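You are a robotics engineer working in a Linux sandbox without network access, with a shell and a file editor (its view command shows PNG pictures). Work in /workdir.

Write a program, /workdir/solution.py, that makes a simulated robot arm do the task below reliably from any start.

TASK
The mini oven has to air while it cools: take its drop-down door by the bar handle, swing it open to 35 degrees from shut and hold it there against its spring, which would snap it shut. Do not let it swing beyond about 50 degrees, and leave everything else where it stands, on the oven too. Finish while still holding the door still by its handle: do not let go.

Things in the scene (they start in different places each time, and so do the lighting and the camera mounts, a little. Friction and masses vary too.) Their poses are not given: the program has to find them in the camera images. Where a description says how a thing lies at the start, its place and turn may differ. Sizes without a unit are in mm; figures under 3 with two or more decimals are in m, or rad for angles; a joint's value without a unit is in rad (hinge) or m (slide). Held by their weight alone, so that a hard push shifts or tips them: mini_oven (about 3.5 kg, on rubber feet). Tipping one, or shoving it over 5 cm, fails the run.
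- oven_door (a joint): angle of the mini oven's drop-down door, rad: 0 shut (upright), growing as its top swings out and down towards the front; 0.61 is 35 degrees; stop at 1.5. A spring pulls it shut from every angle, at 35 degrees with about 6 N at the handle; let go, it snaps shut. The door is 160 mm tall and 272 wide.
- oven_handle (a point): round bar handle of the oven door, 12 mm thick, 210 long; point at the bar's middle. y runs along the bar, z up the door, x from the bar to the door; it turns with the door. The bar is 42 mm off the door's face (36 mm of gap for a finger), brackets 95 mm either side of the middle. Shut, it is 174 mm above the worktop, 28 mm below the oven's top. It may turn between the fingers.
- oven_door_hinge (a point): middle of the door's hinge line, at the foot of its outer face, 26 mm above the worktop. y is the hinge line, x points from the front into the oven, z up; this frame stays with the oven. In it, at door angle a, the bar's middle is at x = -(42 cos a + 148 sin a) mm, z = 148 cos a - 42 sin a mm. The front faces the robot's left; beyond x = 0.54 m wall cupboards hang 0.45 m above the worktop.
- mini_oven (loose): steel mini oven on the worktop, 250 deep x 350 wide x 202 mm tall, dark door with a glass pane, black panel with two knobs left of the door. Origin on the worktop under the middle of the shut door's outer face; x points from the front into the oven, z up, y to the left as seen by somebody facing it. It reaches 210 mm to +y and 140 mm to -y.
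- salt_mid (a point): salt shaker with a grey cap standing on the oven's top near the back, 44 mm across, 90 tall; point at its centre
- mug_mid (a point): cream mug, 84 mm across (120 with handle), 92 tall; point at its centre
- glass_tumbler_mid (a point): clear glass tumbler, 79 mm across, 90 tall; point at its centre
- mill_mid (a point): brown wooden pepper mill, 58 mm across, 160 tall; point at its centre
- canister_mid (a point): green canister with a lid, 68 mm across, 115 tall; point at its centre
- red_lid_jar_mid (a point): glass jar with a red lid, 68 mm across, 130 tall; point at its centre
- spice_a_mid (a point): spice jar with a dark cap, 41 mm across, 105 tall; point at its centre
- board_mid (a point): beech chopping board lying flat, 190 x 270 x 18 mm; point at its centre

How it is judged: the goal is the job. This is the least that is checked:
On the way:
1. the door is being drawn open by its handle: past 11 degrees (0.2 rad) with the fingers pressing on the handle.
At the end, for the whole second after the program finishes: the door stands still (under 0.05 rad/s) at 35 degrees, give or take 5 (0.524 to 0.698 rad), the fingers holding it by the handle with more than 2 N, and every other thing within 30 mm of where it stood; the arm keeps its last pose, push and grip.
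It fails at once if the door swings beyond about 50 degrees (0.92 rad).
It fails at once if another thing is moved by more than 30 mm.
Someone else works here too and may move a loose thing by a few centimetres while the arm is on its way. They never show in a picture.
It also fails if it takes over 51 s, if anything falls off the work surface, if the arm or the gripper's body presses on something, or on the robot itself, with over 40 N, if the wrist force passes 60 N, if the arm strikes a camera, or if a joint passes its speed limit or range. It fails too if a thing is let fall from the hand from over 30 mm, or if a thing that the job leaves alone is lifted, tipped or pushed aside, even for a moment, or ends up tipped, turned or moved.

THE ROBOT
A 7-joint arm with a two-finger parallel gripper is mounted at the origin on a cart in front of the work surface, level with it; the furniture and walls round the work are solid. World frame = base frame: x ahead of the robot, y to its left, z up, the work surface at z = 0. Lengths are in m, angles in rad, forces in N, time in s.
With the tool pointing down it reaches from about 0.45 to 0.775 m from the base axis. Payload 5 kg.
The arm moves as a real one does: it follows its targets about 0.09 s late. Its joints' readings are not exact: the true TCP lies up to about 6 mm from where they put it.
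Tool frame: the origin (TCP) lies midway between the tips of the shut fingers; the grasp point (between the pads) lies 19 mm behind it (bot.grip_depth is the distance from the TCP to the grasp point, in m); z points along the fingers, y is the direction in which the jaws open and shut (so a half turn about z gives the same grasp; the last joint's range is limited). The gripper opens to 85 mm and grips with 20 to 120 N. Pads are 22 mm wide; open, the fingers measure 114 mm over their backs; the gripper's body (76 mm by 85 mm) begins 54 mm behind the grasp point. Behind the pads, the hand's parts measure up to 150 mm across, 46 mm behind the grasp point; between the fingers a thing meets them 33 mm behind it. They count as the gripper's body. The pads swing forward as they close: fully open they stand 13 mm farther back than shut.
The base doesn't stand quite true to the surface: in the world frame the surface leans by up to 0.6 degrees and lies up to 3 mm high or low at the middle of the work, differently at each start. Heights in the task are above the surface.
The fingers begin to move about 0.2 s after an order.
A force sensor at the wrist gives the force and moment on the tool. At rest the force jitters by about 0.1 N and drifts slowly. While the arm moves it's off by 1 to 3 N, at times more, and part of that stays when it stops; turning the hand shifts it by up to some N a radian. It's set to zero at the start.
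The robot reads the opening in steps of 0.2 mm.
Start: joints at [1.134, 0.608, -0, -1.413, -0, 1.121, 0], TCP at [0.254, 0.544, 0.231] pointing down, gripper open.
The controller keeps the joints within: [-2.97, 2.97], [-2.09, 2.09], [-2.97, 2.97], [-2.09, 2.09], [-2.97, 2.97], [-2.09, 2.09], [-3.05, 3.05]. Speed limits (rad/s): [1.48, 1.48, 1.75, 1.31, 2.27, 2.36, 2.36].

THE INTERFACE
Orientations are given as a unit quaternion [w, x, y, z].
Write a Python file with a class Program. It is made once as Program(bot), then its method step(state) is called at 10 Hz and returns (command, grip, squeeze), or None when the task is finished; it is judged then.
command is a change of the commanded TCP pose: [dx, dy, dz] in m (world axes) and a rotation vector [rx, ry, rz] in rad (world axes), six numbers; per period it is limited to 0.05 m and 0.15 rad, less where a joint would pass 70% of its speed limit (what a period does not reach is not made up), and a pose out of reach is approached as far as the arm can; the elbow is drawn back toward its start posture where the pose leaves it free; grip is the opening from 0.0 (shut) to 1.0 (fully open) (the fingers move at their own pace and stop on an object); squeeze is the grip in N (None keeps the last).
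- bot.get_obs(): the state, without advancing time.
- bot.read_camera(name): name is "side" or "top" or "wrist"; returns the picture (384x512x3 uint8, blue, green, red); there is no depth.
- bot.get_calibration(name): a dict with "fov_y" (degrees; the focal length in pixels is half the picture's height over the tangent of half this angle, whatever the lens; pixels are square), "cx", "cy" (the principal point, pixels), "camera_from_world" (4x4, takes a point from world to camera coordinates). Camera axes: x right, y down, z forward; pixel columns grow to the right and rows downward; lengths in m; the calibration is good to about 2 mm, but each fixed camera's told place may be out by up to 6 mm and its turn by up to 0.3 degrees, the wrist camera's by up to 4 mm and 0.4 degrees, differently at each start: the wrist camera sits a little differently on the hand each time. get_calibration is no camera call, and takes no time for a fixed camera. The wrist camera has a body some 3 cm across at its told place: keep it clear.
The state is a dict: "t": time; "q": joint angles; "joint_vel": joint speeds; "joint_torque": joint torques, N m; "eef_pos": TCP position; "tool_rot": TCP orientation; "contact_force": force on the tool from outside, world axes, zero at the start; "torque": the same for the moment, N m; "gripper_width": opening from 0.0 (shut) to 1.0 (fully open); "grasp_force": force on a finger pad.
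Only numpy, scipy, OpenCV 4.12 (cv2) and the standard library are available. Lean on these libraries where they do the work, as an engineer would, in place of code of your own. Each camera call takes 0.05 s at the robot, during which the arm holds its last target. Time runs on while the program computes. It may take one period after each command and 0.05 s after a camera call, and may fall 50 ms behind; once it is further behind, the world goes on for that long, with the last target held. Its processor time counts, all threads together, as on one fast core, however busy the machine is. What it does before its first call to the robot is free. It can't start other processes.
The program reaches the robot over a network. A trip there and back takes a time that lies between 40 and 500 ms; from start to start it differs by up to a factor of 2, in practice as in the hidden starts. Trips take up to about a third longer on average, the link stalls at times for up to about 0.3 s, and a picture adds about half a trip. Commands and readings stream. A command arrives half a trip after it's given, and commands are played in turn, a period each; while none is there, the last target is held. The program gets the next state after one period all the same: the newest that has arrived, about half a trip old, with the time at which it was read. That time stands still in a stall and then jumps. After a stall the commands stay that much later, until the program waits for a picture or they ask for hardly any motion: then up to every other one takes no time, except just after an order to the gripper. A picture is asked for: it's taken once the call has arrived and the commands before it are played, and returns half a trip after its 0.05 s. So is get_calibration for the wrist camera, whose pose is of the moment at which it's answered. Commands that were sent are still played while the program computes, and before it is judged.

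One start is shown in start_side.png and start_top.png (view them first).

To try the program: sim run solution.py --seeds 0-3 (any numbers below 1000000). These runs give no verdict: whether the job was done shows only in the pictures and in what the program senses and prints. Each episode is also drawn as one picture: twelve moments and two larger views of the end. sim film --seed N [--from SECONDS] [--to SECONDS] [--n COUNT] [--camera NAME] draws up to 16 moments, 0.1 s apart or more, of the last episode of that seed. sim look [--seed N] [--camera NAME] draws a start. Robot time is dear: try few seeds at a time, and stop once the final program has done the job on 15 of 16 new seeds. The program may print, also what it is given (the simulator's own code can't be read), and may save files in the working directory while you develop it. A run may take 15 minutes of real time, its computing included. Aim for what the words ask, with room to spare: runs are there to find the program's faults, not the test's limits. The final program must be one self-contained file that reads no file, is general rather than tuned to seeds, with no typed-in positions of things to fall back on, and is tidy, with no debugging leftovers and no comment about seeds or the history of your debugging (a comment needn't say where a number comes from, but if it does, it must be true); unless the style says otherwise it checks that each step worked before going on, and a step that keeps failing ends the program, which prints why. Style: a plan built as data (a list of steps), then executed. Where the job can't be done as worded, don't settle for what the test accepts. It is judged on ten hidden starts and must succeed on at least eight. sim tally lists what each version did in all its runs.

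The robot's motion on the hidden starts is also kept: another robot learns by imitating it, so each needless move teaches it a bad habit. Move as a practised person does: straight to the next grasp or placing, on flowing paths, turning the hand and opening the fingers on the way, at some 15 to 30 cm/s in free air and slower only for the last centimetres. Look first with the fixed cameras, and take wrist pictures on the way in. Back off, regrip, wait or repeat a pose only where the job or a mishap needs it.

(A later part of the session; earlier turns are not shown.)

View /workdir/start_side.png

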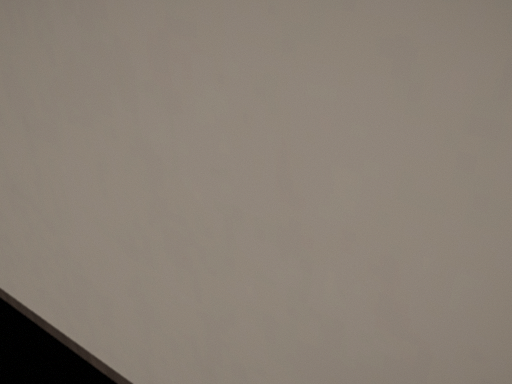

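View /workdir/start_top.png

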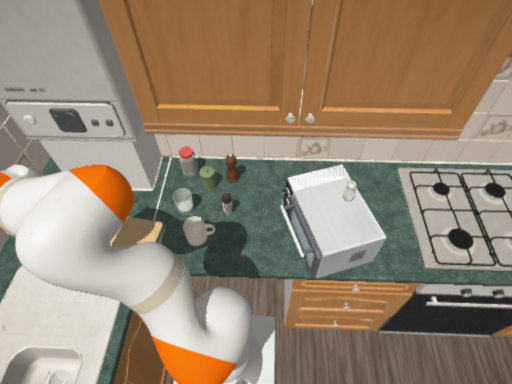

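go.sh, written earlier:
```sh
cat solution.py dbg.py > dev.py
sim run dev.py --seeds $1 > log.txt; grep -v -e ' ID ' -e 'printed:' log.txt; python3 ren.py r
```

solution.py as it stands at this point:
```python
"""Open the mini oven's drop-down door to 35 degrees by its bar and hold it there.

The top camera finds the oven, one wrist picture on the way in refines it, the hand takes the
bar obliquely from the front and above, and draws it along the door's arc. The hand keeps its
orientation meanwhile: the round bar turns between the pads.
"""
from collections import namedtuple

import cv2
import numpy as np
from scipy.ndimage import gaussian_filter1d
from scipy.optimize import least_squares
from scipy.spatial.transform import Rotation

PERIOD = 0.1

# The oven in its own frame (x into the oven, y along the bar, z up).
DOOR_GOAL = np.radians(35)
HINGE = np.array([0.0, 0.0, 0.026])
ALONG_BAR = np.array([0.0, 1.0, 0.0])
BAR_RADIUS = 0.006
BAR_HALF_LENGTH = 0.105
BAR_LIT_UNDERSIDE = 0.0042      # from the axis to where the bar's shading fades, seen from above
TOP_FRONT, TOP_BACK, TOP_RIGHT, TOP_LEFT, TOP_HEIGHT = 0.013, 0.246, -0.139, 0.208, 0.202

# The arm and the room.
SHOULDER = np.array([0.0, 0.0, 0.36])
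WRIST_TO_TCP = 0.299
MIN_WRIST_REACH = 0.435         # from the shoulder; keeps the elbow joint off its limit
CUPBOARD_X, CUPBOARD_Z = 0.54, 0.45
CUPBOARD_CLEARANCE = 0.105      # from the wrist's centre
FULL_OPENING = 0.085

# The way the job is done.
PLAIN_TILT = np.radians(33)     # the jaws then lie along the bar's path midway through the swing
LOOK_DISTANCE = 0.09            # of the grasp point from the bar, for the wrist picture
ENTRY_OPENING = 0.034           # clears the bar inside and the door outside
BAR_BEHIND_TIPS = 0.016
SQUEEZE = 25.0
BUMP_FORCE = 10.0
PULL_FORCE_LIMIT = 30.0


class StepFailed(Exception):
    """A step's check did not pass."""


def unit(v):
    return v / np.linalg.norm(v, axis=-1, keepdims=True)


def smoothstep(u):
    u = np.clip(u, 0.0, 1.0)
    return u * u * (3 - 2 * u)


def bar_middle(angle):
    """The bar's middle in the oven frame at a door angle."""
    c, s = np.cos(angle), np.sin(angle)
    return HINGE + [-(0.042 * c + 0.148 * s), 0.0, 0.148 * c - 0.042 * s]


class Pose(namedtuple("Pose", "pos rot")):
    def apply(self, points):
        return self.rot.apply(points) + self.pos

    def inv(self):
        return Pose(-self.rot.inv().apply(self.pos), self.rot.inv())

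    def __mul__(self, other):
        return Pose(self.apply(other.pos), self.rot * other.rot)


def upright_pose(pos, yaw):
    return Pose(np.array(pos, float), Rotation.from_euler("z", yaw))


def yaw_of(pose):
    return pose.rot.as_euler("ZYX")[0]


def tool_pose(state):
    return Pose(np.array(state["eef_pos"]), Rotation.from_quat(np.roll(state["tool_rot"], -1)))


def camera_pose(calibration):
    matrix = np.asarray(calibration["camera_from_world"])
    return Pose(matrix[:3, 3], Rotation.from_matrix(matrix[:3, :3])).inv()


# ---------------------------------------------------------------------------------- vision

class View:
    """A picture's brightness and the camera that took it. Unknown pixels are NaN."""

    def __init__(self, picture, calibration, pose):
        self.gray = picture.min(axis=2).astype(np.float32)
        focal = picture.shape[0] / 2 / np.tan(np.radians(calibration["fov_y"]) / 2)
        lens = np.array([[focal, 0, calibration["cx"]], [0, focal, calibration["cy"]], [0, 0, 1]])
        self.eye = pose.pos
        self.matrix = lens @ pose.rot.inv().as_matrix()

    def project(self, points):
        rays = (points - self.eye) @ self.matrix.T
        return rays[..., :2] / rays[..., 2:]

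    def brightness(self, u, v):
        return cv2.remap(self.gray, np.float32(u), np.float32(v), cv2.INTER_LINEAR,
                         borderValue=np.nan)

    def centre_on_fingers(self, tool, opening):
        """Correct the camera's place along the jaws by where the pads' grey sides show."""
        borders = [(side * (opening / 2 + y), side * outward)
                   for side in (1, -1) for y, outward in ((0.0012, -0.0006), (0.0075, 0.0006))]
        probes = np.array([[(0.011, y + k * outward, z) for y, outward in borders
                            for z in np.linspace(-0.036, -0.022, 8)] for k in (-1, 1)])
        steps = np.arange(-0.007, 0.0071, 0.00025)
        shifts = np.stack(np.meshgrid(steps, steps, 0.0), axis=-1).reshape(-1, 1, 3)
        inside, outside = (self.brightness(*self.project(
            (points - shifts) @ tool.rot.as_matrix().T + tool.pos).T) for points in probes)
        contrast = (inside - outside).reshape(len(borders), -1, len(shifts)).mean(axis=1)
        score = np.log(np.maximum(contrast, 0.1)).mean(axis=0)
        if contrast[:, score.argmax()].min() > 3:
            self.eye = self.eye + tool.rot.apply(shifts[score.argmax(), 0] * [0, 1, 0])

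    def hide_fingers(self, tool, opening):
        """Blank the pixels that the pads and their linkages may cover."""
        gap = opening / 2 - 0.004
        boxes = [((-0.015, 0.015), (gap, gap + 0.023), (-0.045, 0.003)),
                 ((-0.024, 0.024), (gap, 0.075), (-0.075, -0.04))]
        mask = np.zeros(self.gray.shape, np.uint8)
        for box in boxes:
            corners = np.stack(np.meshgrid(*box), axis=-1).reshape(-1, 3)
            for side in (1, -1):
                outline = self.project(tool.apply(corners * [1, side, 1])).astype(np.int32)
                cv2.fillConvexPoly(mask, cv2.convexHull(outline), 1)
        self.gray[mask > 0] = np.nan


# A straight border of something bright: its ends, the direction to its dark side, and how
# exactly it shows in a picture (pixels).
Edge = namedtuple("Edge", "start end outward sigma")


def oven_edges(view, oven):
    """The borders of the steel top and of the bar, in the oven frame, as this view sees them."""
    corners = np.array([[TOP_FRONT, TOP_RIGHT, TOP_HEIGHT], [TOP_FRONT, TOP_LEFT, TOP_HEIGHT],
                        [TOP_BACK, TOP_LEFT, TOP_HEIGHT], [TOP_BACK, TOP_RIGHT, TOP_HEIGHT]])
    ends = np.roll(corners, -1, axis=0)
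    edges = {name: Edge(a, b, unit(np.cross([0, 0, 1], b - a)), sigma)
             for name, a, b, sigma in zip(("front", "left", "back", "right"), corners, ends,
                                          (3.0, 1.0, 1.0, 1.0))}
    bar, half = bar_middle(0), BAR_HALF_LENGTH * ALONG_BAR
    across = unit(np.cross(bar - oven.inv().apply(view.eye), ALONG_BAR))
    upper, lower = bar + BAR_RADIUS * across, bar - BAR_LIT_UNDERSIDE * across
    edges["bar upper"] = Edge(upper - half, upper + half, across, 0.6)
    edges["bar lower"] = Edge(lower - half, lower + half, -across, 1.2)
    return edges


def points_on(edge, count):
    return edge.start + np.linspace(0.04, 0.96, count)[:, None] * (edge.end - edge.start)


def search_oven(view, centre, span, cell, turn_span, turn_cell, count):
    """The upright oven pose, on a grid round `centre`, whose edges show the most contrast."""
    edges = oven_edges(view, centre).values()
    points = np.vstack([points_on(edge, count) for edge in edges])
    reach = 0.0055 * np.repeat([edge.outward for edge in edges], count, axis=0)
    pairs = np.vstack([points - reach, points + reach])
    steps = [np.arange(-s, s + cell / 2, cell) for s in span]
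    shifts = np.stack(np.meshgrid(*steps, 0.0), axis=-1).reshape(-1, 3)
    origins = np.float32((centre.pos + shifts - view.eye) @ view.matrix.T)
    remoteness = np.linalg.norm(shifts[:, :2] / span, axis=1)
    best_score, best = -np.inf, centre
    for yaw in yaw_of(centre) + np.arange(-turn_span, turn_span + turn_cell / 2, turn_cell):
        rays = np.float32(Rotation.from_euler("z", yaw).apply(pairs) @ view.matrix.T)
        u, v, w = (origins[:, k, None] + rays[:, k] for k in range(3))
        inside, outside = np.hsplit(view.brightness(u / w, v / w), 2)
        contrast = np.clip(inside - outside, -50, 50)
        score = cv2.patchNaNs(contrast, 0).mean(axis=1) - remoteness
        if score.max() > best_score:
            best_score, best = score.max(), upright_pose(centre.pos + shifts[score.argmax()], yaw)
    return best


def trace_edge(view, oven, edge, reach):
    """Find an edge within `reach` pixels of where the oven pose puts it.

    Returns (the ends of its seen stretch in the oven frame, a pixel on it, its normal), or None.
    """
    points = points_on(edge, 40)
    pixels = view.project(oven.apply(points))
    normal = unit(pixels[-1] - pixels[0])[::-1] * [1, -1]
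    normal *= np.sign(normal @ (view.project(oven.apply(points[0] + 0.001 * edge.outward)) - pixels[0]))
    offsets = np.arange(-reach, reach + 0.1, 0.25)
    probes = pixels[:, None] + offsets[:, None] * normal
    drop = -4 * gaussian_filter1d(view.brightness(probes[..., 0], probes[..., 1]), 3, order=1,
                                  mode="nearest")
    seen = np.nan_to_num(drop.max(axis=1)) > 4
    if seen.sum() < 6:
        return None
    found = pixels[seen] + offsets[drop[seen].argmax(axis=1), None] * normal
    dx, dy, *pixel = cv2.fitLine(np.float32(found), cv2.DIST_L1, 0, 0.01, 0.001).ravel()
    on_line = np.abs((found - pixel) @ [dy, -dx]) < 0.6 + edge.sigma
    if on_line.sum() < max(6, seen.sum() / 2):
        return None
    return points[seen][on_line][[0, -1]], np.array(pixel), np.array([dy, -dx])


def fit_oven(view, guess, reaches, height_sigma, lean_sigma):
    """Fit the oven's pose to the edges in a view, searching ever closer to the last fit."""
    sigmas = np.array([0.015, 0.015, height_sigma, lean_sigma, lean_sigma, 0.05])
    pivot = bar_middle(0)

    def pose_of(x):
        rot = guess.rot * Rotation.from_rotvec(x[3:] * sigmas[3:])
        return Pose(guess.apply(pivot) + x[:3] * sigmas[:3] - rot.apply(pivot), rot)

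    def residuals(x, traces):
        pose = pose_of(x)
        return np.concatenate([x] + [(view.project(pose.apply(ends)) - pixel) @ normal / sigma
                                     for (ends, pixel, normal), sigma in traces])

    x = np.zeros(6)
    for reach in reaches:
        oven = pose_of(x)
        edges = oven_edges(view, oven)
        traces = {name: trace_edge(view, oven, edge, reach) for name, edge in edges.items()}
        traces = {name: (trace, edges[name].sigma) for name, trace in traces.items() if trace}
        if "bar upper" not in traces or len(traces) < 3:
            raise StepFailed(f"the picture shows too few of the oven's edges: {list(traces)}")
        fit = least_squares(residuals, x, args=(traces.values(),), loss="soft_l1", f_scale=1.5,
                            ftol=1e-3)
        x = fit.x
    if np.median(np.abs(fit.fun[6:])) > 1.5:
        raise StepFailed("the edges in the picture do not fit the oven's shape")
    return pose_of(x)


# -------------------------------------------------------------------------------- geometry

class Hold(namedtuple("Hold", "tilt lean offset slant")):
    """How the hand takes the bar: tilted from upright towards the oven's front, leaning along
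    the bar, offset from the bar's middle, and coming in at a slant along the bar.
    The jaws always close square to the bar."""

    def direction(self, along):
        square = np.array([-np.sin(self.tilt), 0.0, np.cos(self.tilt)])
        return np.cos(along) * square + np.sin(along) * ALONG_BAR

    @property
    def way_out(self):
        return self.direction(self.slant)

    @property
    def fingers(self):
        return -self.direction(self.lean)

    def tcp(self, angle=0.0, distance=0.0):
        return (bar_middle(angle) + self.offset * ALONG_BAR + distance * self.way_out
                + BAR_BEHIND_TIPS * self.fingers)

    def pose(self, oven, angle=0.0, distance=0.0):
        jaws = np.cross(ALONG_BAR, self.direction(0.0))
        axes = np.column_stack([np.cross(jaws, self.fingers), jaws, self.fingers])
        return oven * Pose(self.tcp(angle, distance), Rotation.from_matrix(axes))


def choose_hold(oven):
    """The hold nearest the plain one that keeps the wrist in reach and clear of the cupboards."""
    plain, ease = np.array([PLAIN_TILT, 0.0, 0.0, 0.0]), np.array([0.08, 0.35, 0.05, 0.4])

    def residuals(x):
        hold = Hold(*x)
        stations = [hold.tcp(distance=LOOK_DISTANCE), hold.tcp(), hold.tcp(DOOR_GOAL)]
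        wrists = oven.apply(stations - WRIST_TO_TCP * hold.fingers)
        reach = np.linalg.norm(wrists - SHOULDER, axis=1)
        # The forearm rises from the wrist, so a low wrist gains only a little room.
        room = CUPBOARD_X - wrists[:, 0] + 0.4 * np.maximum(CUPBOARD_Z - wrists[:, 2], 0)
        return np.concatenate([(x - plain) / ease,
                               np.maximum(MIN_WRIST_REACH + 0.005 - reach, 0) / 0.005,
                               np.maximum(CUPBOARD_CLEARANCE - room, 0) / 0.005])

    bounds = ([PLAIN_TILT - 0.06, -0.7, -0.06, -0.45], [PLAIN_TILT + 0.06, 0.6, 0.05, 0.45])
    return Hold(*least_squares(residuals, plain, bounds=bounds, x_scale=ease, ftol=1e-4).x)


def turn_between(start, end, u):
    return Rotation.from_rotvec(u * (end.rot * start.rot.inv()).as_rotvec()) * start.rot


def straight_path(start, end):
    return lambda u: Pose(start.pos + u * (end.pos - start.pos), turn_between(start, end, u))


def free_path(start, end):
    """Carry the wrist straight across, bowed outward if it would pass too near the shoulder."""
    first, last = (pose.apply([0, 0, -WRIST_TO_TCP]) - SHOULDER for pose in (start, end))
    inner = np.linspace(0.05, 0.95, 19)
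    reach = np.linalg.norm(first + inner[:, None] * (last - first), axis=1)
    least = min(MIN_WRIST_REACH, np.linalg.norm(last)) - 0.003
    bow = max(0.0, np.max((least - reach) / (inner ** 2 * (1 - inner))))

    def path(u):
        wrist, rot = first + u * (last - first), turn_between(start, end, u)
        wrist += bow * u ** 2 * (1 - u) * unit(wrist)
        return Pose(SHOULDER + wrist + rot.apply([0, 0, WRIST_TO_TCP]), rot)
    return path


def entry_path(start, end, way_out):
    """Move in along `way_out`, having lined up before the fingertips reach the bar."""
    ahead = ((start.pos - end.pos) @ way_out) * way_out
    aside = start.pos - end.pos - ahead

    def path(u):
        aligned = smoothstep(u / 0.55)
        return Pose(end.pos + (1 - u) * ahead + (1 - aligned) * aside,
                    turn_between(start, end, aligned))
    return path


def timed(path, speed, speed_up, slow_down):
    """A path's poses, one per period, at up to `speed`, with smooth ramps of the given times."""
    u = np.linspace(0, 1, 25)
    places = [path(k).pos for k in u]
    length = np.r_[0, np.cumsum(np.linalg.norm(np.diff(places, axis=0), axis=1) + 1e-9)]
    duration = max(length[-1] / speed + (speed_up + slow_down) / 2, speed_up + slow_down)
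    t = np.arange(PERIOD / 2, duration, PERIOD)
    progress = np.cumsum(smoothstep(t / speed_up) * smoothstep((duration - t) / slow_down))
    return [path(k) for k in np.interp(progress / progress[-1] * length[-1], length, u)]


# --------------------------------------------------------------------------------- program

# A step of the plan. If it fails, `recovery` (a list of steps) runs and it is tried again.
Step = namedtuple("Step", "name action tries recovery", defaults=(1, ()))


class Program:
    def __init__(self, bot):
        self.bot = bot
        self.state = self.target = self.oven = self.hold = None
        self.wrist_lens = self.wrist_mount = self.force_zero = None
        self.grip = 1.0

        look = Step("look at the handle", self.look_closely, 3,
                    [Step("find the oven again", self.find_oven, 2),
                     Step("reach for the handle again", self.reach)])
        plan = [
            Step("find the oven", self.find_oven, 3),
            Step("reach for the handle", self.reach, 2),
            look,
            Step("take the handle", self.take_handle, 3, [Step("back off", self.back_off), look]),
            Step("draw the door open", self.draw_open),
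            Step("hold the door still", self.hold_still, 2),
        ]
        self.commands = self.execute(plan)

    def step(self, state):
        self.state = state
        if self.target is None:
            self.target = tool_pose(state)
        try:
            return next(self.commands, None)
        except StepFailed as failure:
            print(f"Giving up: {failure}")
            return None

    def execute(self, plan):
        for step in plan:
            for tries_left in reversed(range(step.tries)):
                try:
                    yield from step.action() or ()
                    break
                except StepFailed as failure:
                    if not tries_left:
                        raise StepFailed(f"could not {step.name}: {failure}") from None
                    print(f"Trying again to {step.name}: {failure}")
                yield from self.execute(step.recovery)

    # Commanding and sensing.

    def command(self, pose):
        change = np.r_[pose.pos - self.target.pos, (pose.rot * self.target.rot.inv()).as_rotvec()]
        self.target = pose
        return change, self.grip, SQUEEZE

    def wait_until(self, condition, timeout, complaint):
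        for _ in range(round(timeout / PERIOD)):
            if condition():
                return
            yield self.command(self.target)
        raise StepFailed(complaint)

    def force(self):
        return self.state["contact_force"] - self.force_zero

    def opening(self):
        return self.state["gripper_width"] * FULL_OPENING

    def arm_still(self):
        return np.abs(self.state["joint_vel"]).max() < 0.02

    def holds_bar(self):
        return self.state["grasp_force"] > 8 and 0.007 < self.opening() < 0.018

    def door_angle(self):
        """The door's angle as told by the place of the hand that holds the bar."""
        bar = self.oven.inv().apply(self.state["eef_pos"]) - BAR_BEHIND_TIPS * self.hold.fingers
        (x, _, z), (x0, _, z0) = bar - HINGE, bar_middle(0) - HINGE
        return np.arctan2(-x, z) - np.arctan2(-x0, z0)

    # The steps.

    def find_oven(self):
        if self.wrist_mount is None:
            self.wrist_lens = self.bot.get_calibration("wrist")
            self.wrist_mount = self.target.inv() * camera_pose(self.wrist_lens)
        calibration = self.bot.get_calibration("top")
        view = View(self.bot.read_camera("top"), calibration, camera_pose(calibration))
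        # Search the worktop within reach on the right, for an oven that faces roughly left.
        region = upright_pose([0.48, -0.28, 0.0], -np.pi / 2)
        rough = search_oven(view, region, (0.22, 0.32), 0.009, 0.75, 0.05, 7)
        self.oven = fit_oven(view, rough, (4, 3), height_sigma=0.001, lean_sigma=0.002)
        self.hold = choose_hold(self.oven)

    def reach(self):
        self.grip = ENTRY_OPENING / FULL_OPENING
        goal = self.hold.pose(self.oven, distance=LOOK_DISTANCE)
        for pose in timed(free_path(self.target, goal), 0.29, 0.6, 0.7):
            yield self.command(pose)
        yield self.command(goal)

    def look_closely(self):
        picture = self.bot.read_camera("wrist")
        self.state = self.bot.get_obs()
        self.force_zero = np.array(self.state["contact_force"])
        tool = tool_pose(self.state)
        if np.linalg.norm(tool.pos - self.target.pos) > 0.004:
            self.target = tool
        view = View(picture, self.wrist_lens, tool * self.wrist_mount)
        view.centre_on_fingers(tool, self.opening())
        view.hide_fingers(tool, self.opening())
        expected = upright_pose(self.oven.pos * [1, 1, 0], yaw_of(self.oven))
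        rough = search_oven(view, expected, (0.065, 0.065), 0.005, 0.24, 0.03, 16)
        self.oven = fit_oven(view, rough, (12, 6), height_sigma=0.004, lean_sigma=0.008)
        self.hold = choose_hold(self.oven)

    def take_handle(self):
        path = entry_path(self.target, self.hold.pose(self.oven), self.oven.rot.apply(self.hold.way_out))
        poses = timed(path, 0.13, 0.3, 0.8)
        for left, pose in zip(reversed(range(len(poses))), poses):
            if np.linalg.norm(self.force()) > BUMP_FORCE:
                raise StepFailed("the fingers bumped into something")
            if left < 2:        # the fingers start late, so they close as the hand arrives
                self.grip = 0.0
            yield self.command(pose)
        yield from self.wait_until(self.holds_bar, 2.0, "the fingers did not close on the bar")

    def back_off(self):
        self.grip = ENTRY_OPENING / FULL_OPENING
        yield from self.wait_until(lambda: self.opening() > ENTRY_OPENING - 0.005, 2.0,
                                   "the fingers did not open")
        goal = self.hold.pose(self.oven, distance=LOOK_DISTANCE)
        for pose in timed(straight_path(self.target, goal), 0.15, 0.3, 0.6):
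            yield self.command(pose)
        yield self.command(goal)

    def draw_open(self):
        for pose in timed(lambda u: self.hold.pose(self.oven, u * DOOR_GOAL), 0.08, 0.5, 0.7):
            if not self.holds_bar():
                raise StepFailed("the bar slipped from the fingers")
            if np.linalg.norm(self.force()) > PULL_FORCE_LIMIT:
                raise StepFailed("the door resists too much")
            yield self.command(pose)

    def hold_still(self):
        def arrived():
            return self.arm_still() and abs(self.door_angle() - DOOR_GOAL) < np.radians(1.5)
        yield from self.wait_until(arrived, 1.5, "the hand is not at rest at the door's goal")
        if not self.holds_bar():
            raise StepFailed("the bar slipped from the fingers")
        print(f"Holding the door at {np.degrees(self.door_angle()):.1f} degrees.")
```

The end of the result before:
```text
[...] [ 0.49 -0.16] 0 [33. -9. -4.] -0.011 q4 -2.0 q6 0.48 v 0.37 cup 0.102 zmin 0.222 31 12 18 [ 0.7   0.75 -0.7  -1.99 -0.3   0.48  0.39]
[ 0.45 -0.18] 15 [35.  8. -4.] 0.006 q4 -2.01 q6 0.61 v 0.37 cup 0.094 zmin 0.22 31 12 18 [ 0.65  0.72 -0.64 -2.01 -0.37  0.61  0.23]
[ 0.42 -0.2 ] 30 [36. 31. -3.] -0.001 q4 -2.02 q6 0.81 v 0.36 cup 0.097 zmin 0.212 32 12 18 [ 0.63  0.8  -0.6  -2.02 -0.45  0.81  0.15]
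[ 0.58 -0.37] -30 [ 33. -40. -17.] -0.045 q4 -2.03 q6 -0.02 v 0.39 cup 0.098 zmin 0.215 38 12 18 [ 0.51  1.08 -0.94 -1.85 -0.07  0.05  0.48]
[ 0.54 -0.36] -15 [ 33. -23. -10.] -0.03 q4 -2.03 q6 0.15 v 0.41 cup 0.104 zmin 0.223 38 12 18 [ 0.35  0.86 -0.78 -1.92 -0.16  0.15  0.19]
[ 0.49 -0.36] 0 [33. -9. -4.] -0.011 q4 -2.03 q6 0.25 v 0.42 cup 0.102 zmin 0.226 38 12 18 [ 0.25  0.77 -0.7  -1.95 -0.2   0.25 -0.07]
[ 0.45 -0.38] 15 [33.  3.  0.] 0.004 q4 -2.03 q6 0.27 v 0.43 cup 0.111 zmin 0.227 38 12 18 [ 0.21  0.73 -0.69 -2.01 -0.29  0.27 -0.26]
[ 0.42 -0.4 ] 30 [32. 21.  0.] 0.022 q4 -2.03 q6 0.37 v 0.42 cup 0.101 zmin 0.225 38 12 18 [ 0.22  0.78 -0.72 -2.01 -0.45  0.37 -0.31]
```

```bash
cd /workdir; sed -i 's/^MIN_WRIST_REACH = 0.435 /MIN_WRIST_REACH = 0.43  /' solution.py; bash go.sh 1,4,15; python3 an.py v 1 4 15 | awk '/^seed/||$NF=="0.0"'
```

View /workdir/m.png

```text
seed 1: ran (9.87 s, 0.05 s of it while the program computed)
  peaks (forces smoothed over 0.04 s; joint_speed as a share of its limit): {'wrist_N': 16.85, 'joint_speed': 0.39}
    Holding the door at 34.8 degrees.
seed 4: ran (10.17 s, 0.31 s of it while the program computed)
  peaks (forces smoothed over 0.04 s; joint_speed as a share of its limit): {'wrist_N': 17.32, 'joint_speed': 0.37}
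    Holding the door at 34.8 degrees.
seed 15: ran (10.23 s, 0.28 s of it while the program computed)
  peaks (forces smoothed over 0.04 s; joint_speed as a share of its limit): {'wrist_N': 15.73, 'joint_speed': 0.39}
    Holding the door at 34.8 degrees.
seed 1 drawn, picture: /workdir/pics/film_33_1.png
seed 4 drawn, picture: /workdir/pics/film_33_4.png
seed 15 drawn, picture: /workdir/pics/film_33_15.png
3 run
seed 1 bar [ 437.  -228.3  176.3] yaw 5 hold [33.   2.6  3.3] wrist-top [ 6.8 -0.   2.3] oven moved [-0.   0.2] 0.0deg DOOR 36.4 (shut 0.9) Fmax [ 3.4 10.4 14.3] Fend [-1.4  7.7 -7.1]
  5.12 err [ 0.9 -0.  12. ] F [0.  0.5 0.1] w 34.1 g 0.0 jv 0.176 0.0
  5.22 err [ 0.5 -0.   6.1] F [-0. -0.  0.] w 34.1 g 0.0 jv 0.109 0.0
  5.33 err [ 0.2 -0.   2.1] F [-0.5  0.5 -0.1] w 34.1 g 0.0 jv 0.059 0.0
  5.42 err [0.1 0.1 0.5] F [-0.2  0.4  0.4] w 34.1 g 0.0 jv 0.036 0.0
  5.53 err [ 0.1 -0.   0. ] F [-0.1  0.7  0.1] w 32.6 g 0.0 jv 0.035 0.0
  5.61 err [ 0.  0. -0.] F [-0.3  0.6 -0.1] w 20.8 g 0.0 jv 0.038 0.0
  5.73 err [ 0.  -0.4 -0. ] F [-1.   3.9 -3.2] w 10.8 g 25.8 jv 0.007 0.0
  5.83 err [-0.  -2.1 -0.5] F [-1.  4. -3.] w 10.8 g 25.8 jv 0.002 0.0
  5.93 err [-0.1 -5.9 -1.6] F [-0.9  4.  -2.8] w 10.8 g 25.8 jv 0.003 0.0
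  6.03 err [ -0.2 -11.9  -3.1] F [-0.8  4.5 -2.2] w 10.8 g 25.8 jv 0.004 0.0
  6.12 err [ -0.2 -18.9  -4.4] F [ 0.2  6.4 -0.5] w 10.8 g 25.6 jv 0.048 0.0
  6.23 err [ -0.2 -24.2  -4.7] F [ 0.2  6.9 -1. ] w 10.8 g 25.6 jv 0.103 0.0
  6.30 err [ -0.2 -29.3  -4.7] F [ 0.2  8.3 -1.5] w 10.8 g 25.7 jv 0.142 0.0
  6.42 err [ -0.1 -29.6  -3.2] F [ -1.5  10.2 -11.2] w 10.8 g 26.5 jv 0.169 0.0
  6.53 err [  0.  -29.2  -1.6] F [ -3.4  10.4 -14.3] w 10.8 g 26.7 jv 0.174 0.0
  6.62 err [  0.  -29.9  -0.1] F [-1.   8.2 -3.9] w 10.8 g 25.9 jv 0.170 0.0
  6.72 err [  0.  -29.8   1.4] F [-2.2  9.8 -9.4] w 10.8 g 26.4 jv 0.190 0.0
  6.80 err [  0.1 -31.5   2.9] F [-1.7  7.8 -8. ] w 10.8 g 26.3 jv 0.198 0.0
  6.92 err [  0.2 -28.7   4.1] F [-1.7  7.8 -4.2] w 10.8 g 26.1 jv 0.175 0.0
  7.00 err [  0.2 -27.2   4.9] F [-1.2  8.4 -5.3] w 10.8 g 26.1 jv 0.183 0.0
  7.12 err [  0.2 -20.7   4.7] F [ -3.3   7.  -14.1] w 10.8 g 26.7 jv 0.165 0.0
  7.22 err [  0.2 -15.4   3.9] F [-1.3  8.4 -3.5] w 10.8 g 26.0 jv 0.141 0.0
  7.32 err [  0.2 -10.3   2.9] F [-1.7  7.5 -4.7] w 10.8 g 25.8 jv 0.124 0.0
  7.42 err [ 0.1 -5.4  1.6] F [-2.6  6.9 -8.8] w 10.8 g 26.4 jv 0.080 0.0
  7.53 err [ 0.1 -2.5  0.7] F [-2.2  6.7 -9.2] w 10.8 g 26.5 jv 0.059 0.0
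  7.62 err [ 0.1 -1.   0.2] F [-1.7  6.8 -6.9] w 10.8 g 26.2 jv 0.024 0.0
  7.72 err [ 0.1 -0.5  0. ] F [-1.4  7.7 -7.1] w 10.8 g 26.2 jv 0.016 0.0
seed 4 bar [ 390.2 -244.8  178.3] yaw 24 hold [34.7 28.5  8.2] wrist-top [2.3 3.4 4.2] oven moved [-0.1  0. ] -0.1deg DOOR 35.9 (shut 0.4) Fmax [ 6.6 10.2 14.9] Fend [-2.3  6.3 -5.2]
  5.46 err [ 7.8 -0.  11.7] F [0.2 0.  0.8] w 34.1 g 0.0 jv 0.181 0.0
  5.57 err [ 4. -0.  6.] F [ 0.5 -0.4 -0. ] w 34.1 g 0.0 jv 0.117 0.0
  5.65 err [ 2. -0.  3.] F [ 0.6 -0.4  0.6] w 34.1 g 0.0 jv 0.072 0.0
  5.75 err [0.7 0.  1. ] F [ 0.2 -0.3  0. ] w 34.1 g 0.0 jv 0.051 0.0
  5.83 err [0.2 0.  0.3] F [ 0.1 -0.1 -0. ] w 34.1 g 0.0 jv 0.038 0.0
  5.97 err [0. 0. 0.] F [ 0.  -0.2  0.1] w 14.5 g 0.0 jv 0.038 0.0
  6.07 err [-0.  -0.5 -0. ] F [-0.7  5.2 -2.3] w 11.0 g 26.0 jv 0.031 0.0
  6.16 err [-0.3 -2.1 -0.5] F [-0.6  5.1 -2.5] w 11.0 g 26.0 jv 0.028 0.0
  6.27 err [-0.8 -6.  -1.6] F [-0.8  6.1 -2.3] w 11.0 g 26.0 jv 0.009 0.0
  6.36 err [ -1.6 -11.9  -3. ] F [-1.1  6.6 -1.8] w 11.0 g 25.9 jv 0.012 0.0
  6.46 err [ -2.3 -18.4  -4.2] F [-0.6  7.1 -2.1] w 11.0 g 26.0 jv 0.051 0.0
  6.53 err [ -2.6 -24.3  -4.9] F [-0.7  7.6 -2.3] w 11.0 g 26.0 jv 0.073 0.0
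  6.67 err [ -2.2 -25.9  -4. ] F [-1.7  9.7 -4.3] w 11.0 g 26.1 jv 0.141 0.0
  6.76 err [ -1.6 -27.6  -3.1] F [ -5.5  10.2 -11.8] w 11.0 g 26.6 jv 0.172 0.0
  6.86 err [ -1.  -27.8  -1.9] F [ -5.9   9.9 -12.2] w 11.0 g 26.7 jv 0.181 0.0
  6.94 err [ -0.4 -29.2  -0.8] F [ -6.6   9.6 -14.9] w 11.0 g 26.9 jv 0.178 0.0
  7.05 err [  0.4 -28.5   0.6] F [-2.6  8.3 -4.6] w 11.0 g 26.1 jv 0.165 0.0
  7.15 err [  1.  -28.2   1.8] F [-3.6  7.6 -5.9] w 11.0 g 26.2 jv 0.156 0.0
  7.26 err [  1.6 -27.3   2.9] F [-4.2  8.2 -7.8] w 11.0 g 26.3 jv 0.155 0.0
  7.35 err [  2.  -25.3   3.5] F [ -5.5   7.2 -10.9] w 11.0 g 26.6 jv 0.174 0.0
  7.45 err [  2.1 -20.9   3.6] F [ -6.    6.2 -11.2] w 11.0 g 26.6 jv 0.161 0.0
  7.56 err [  1.8 -14.8   3. ] F [ -5.4   6.2 -11.4] w 11.0 g 26.6 jv 0.151 0.0
  7.65 err [ 1.3 -9.9  2.2] F [-4.2  6.2 -8.5] w 11.0 g 26.3 jv 0.111 0.0
  7.77 err [ 0.7 -5.   1.2] F [-2.3  7.4 -5.9] w 11.0 g 26.2 jv 0.072 0.0
  7.87 err [ 0.4 -2.2  0.6] F [ -4.1   5.1 -11.2] w 11.0 g 26.5 jv 0.052 0.0
  7.92 err [ 0.3 -1.2  0.3] F [-3.7  5.4 -9.3] w 11.0 g 26.3 jv 0.028 0.0
  8.07 err [ 0.2 -0.4  0.1] F [-2.3  6.3 -5.2] w 11.0 g 26.1 jv 0.004 0.0
seed 15 bar [ 545.8 -307.4  171.6] yaw -24 hold [ 32.3 -29.6 -37.9] wrist-top [ 4.2  4.9 -2.5] oven moved [ 0.4 -0.1] -0.1deg DOOR 37.8 (shut 1.2) Fmax [ 2.  10.3 11.5] Fend [ 1.6  6.6 -8.1]
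  5.58 err [-2.4 -0.   8.1] F [-0.2 -0.3  0.7] w 34.1 g 0.0 jv 0.148 0.0
  5.68 err [-1.  -0.   3.6] F [0.2 0.3 0.9] w 34.1 g 0.0 jv 0.088 0.0
  5.80 err [-0.2 -0.   0.9] F [0.  0.  0.5] w 34.1 g 0.0 jv 0.037 0.0
  5.90 err [-0.  -0.   0.1] F [0.3 0.2 0.5] w 34.1 g 0.0 jv 0.007 0.0
  5.99 err [-0.  0.  0.] F [0.4 0.4 0.3] w 22.0 g 0.0 jv 0.068 0.0
  6.09 err [ 0.  -0.4 -0. ] F [ 0.4  3.4 -5.1] w 11.0 g 26.3 jv 0.026 0.0
  6.19 err [ 0.3 -2.1 -0.5] F [ 0.4  3.1 -4.2] w 11.0 g 26.2 jv 0.004 0.0
  6.30 err [ 0.8 -5.9 -1.3] F [ 0.3  3.9 -4. ] w 11.0 g 26.1 jv 0.004 0.0
  6.39 err [  1.5 -11.8  -2.5] F [ 0.8  6.8 -0.2] w 11.0 g 25.9 jv 0.019 0.0
  6.49 err [  2.  -17.9  -3.3] F [ 1.1  7.3 -0.5] w 11.0 g 25.9 jv 0.054 0.0
  6.57 err [  2.2 -23.2  -3.6] F [ 0.9  7.9 -2.1] w 11.0 g 26.0 jv 0.088 0.0
  6.57 err [  2.5 -31.2  -4.2] F [ 0.9  7.9 -2.1] w 11.0 g 26.0 jv 0.088 0.0
  6.57 err [  2.6 -39.2  -4.4] F [ 0.9  7.9 -2.1] w 11.0 g 26.0 jv 0.088 0.0
  6.89 err [  0.9 -32.6  -1.5] F [ 1.6  9.1 -9.8] w 11.0 g 26.6 jv 0.005 0.0
  7.00 err [  0.4 -37.1  -0.5] F [  1.3  10.3 -11.3] w 11.0 g 26.8 jv 0.134 0.0
  7.09 err [ -0.5 -38.1   1. ] F [ 1.3  8.  -9.3] w 11.0 g 26.4 jv 0.133 0.0
  7.20 err [ -1.4 -37.    2.7] F [  2.    8.9 -11.5] w 11.0 g 27.0 jv 0.126 0.0
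  7.30 err [ -2.2 -35.6   4. ] F [ 0.3  8.5 -5.4] w 11.0 g 26.4 jv 0.127 0.0
  7.39 err [ -2.7 -33.3   4.9] F [ 1.7  7.8 -9.8] w 11.0 g 26.8 jv 0.134 0.0
  7.49 err [ -2.9 -28.8   5.2] F [ 1.3  7.8 -4.9] w 11.0 g 26.4 jv 0.147 0.0
  7.59 err [ -2.6 -22.8   4.7] F [ 0.8  7.9 -8.3] w 11.0 g 26.9 jv 0.146 0.0
  7.69 err [ -2.1 -16.1   3.7] F [ 0.3  8.1 -3.5] w 11.0 g 26.4 jv 0.138 0.0
  7.80 err [-1.3 -9.7  2.3] F [ 1.9  7.6 -5.5] w 11.0 g 26.5 jv 0.119 0.0
  7.89 err [-0.8 -5.5  1.4] F [ 1.8  6.7 -8.4] w 11.0 g 26.7 jv 0.081 0.0
  8.00 err [-0.3 -2.4  0.5] F [ 1.5  6.8 -6.6] w 11.0 g 26.6 jv 0.045 0.0
  8.09 err [-0.1 -1.1  0.2] F [ 1.4  6.4 -7.8] w 11.0 g 26.7 jv 0.022 0.0
  8.20 err [-0.  -0.6  0. ] F [ 1.6  6.6 -8.1] w 11.0 g 26.7 jv 0.007 0.0
```

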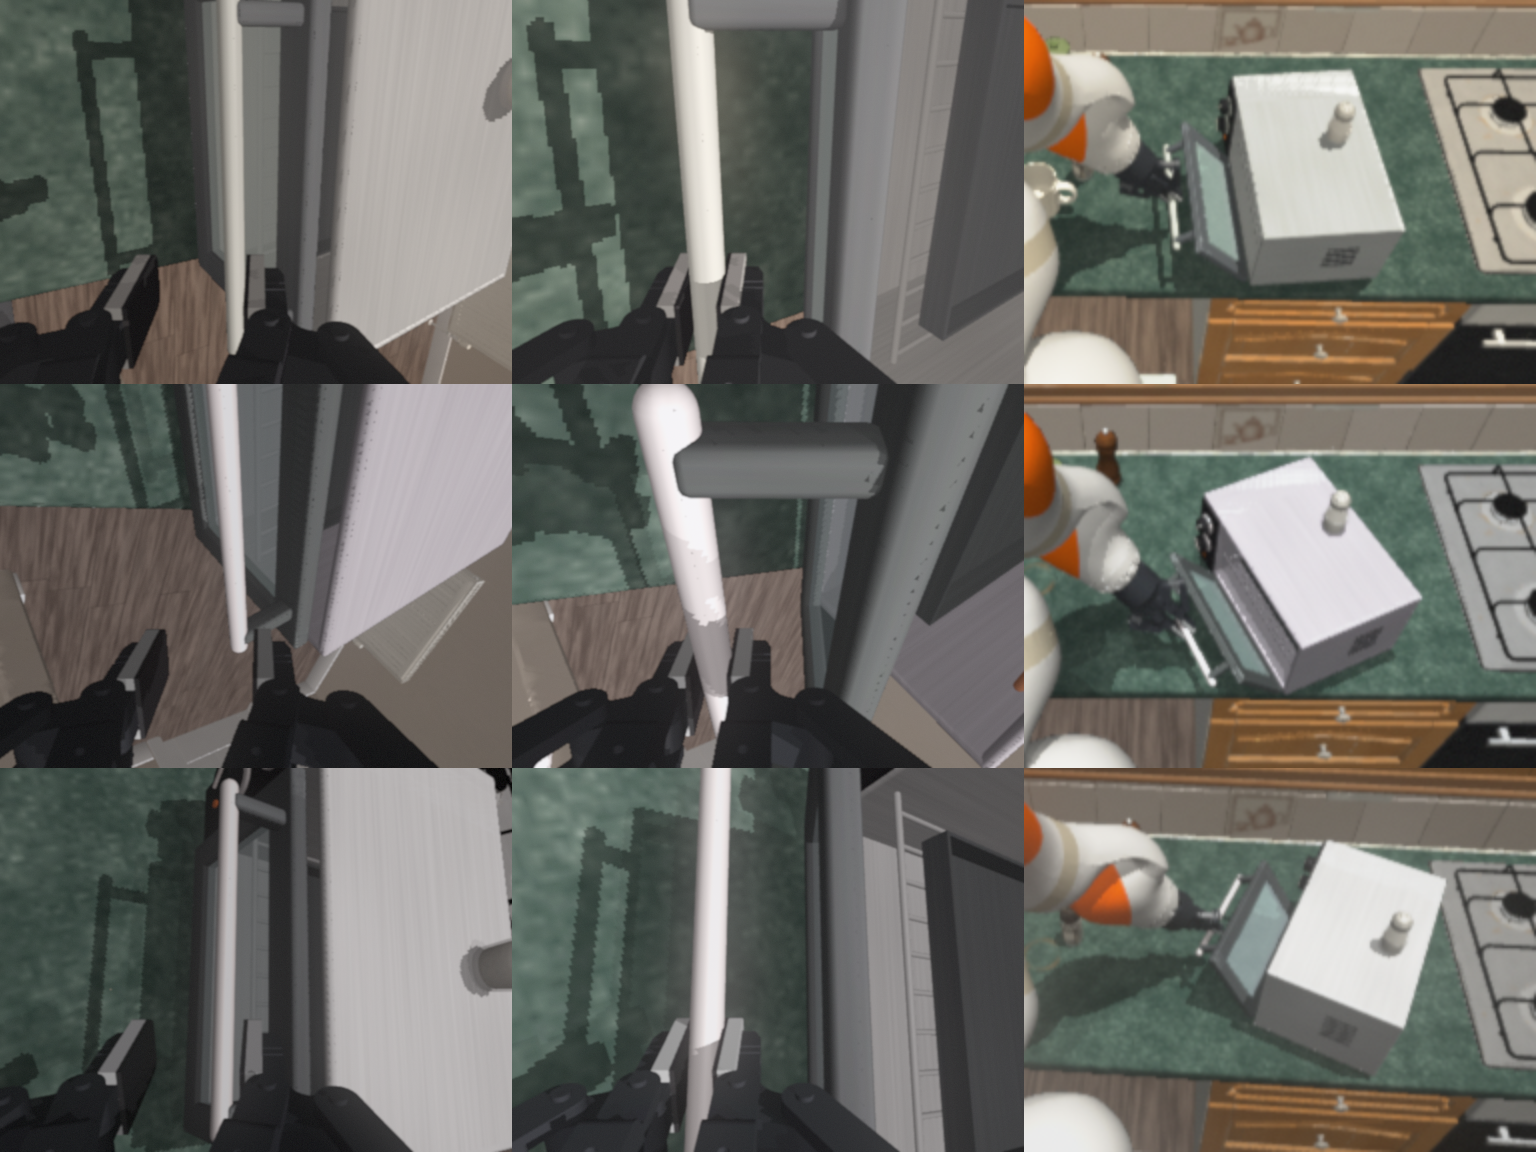

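```bash
cd /workdir; bash go.sh 2,3,5,6,7,9,10,14 | grep -v drawn; python3 an.py q 2 3 5 6 7 9 10 14
```

View /workdir/m.png

```text
seed 2: ran (11.02 s, 0.33 s of it while the program computed)
  peaks (forces smoothed over 0.04 s; joint_speed as a share of its limit): {'wrist_N': 1.45, 'joint_speed': 0.4}
    Trying again to look at the handle: the picture shows too few of the oven's edges: ['front', 'bar lower']
    Trying again to look at the handle: the picture shows too few of the oven's edges: ['front', 'bar lower']
    Giving up: could not look at the handle: the picture shows too few of the oven's edges: ['front']
seed 3: ran (9.84 s, 0.27 s of it while the program computed)
  peaks (forces smoothed over 0.04 s; joint_speed as a share of its limit): {'wrist_N': 17.09, 'joint_speed': 0.4}
    Holding the door at 34.8 degrees.
seed 5: ran (9.41 s, 0.13 s of it while the program computed)
  peaks (forces smoothed over 0.04 s; joint_speed as a share of its limit): {'wrist_N': 16.09, 'joint_speed': 0.37}
    Holding the door at 34.8 degrees.
seed 6: ran (10.37 s, 0.08 s of it while the program computed)
  peaks (forces smoothed over 0.04 s; joint_speed as a share of its limit): {'wrist_N': 15.29, 'joint_speed': 0.41}
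    Holding the door at 34.7 degrees.
seed 7: ran (9.17 s, 0.05 s of it while the program computed)
  peaks (forces smoothed over 0.04 s; joint_speed as a share of its limit): {'wrist_N': 15.13, 'joint_speed': 0.38}
    Holding the door at 34.8 degrees.
seed 9: ran (9.63 s, 0.17 s of it while the program computed)
  peaks (forces smoothed over 0.04 s; joint_speed as a share of its limit): {'wrist_N': 18.73, 'joint_speed': 0.38}
    Holding the door at 34.8 degrees.
seed 10: ran (10.3 s, 0.08 s of it while the program computed)
  peaks (forces smoothed over 0.04 s; joint_speed as a share of its limit): {'wrist_N': 16.04, 'joint_speed': 0.41}
    Holding the door at 34.8 degrees.
seed 14: ran (9.98 s, 0.17 s of it while the program computed)
  peaks (forces smoothed over 0.04 s; joint_speed as a share of its limit): {'wrist_N': 14.87, 'joint_speed': 0.38}
    Holding the door at 34.9 degrees.
8 run
seed 2 bar [ 438.1 -306.   174.1] yaw 2 hold [33.  0.  0.] wrist-top [ 0.7 -0.  -0. ] oven moved [-0.1  0.1] 0.0deg DOOR 29.2 (shut 1.0) Fmax [0.5 0.4 0.4] Fend [ 0.   0.1 -0.3]
seed 3 bar [ 443.1 -300.3  174.7] yaw -3 hold [33.  -2.7 -3.4] wrist-top [-4.9  7.6  0.5] oven moved [-0.5  0.4] 0.2deg DOOR 36.4 (shut 1.0) Fmax [ 3.8 10.6 16.5] Fend [-1.4  6.  -8.9]
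seed 5 bar [ 421.7 -178.6  172.4] yaw 13 hold [33.  10.2 13. ] wrist-top [ 1.3 10.6 -1.7] oven moved [0.1 0.3] 0.0deg DOOR 35.4 (shut 0.5) Fmax [4.1 9.1 9. ] Fend [-2.9  5.9 -7.8]
seed 6 bar [ 418.  -373.3  176.8] yaw 10 hold [32.9  5.5  6.8] wrist-top [-2.7  2.7  2.6] oven moved [0.1 0.1] -0.1deg DOOR 37.2 (shut 0.9) Fmax [ 4.2 10.  11. ] Fend [-2.2  6.5 -4.9]
seed 7 bar [ 432.  -207.1  177.3] yaw 4 hold [33.   3.1  3.9] wrist-top [-0.1  2.4  3.1] oven moved [0.  0.2] -0.1deg DOOR 37.1 (shut 1.2) Fmax [ 2.3 10.9 13.7] Fend [ 0.5  6.7 -7. ]
seed 9 bar [ 457.7 -282.   178. ] yaw 26 hold [ 36.   23.3 -29.4] wrist-top [-4.9 -6.9  3.9] oven moved [-0.2 -0. ] 0.0deg DOOR 35.9 (shut 0.4) Fmax [ 6.3 12.1 13.6] Fend [-3.9  7.1 -9.3]
seed 10 bar [ 475.  -380.7  174.7] yaw 7 hold [33.  -2.4 -3. ] wrist-top [ 1.6 -1.4  0.7] oven moved [ 0.2 -0.1] -0.0deg DOOR 35.9 (shut 0.3) Fmax [ 3.3  9.3 12.5] Fend [-1.8  6.3 -6.8]
seed 14 bar [ 378.7 -303.5  175. ] yaw 25 hold [33.2 29.4 17.5] wrist-top [ 5.6 -7.5  0.8] oven moved [-0.4  0.4] 0.1deg DOOR 36.0 (shut 0.6) Fmax [6.4 9.7 9.1] Fend [-5.   6.1 -5.6]
```

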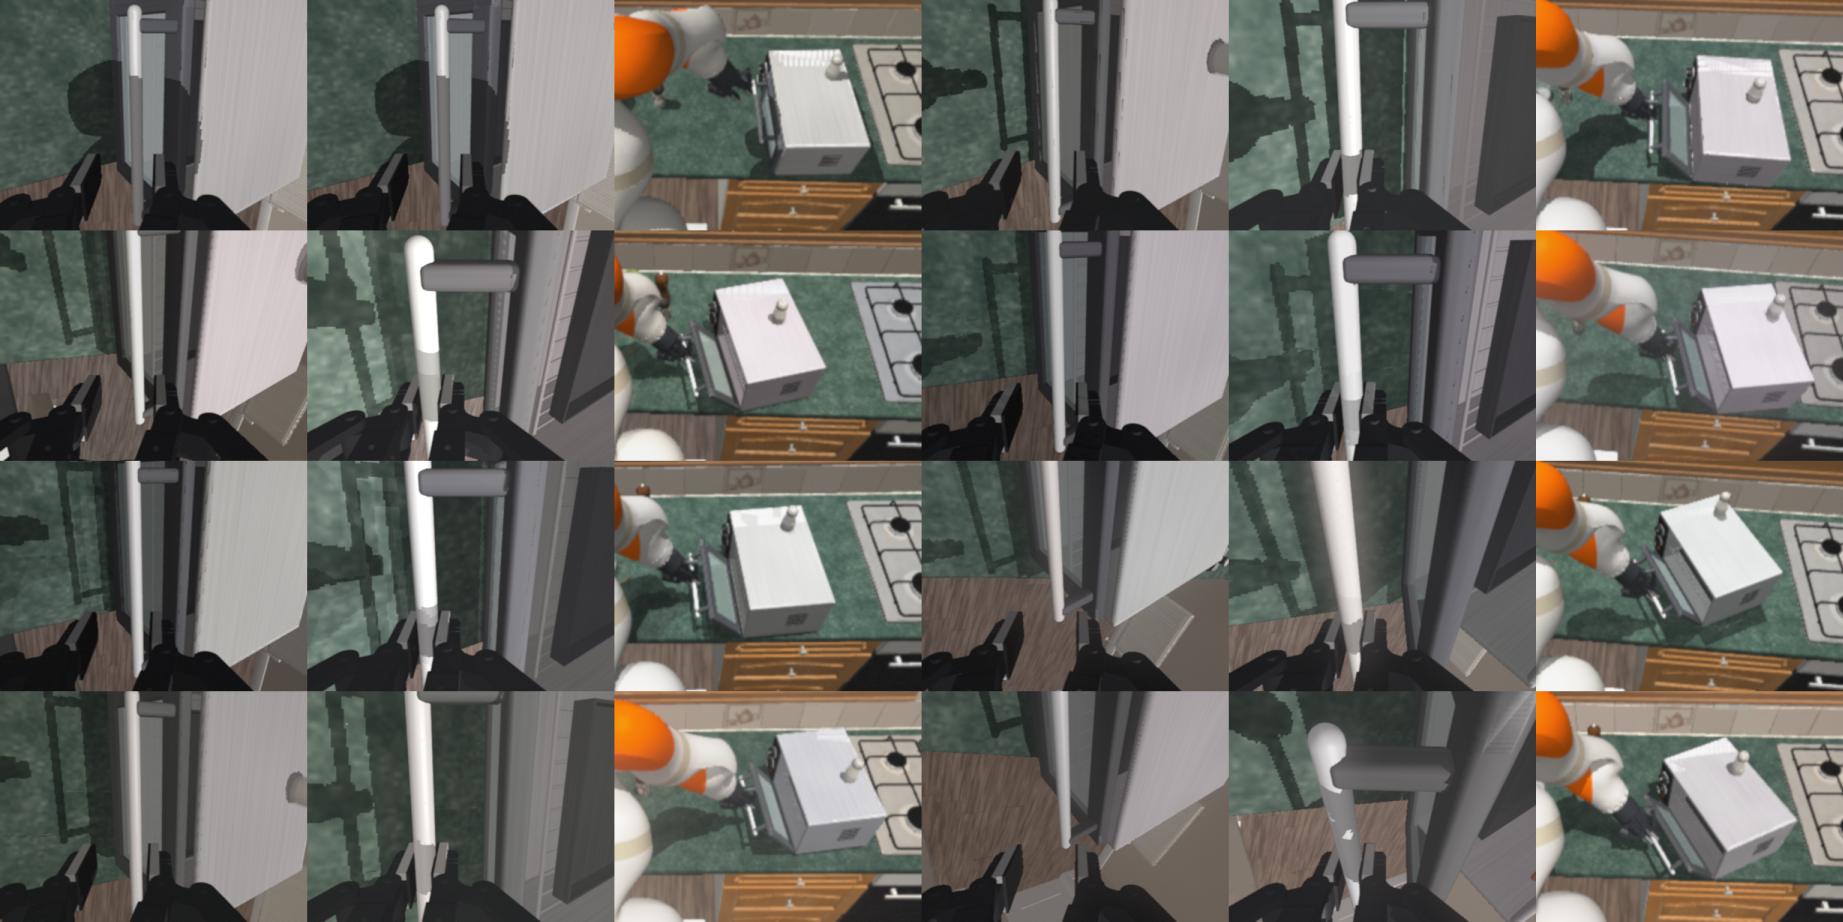

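```bash
cd /workdir; python3 - <<'E'
import pickle,cv2,numpy as np
o=[]
for s in (2,3,7,10):
    D=pickle.load(open(f'd/r{s:03d}.pkl','rb'));im=D['pics'][1][1];o.append(cv2.resize(im[:,160:360],None,fx=2.4,fy=2.4,interpolation=cv2.INTER_CUBIC))
    if s==2:
        for r in (80,180): print(im[r-2:r+3,204:246].mean(0).astype(int).T)
cv2.imwrite('m.png',np.hstack(o))
E
```

View /workdir/m.png

```text
[[140 137 130 124 123 124 130 136 139 138 136 147 163 175 184 191 197 203
  210 219 226 230 229 226 218 208 200 194 190 185 176 162 142 127 131 138
  141 141 141 141 141 140]
 [137 134 127 122 121 122 128 135 138 137 136 148 164 176 185 192 198 204
  211 219 225 228 228 225 218 209 200 195 191 185 177 162 142 127 131 138
  140 140 140 140 140 140]
 [131 129 122 117 115 116 123 130 134 134 136 150 166 178 187 194 200 206
  213 222 228 230 230 228 221 211 203 197 193 188 179 165 144 127 127 133
  136 136 136 136 136 135]]
[[ 57  84 111 122 125 125 124 124 125 130 136 137 125 108  99 101 106 109
  111 114 115 116 115 114 114 113 112 110 108 106 104 101  96  98 116 133
  140 140 141 142 141 140]
 [ 55  81 108 119 122 121 121 122 123 129 135 136 125 107 100 101 106 109
  111 114 116 116 115 115 114 114 113 111 108 107 105 101  95  98 116 133
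  139 139 140 141 140 140]
 [ 54  78 104 114 117 116 116 116 118 124 131 132 122 107 101 104 108 111
  114 116 118 118 118 116 116 116 115 112 110 109 107 103  97  98 113 128
  135 135 136 136 135 135]]
```

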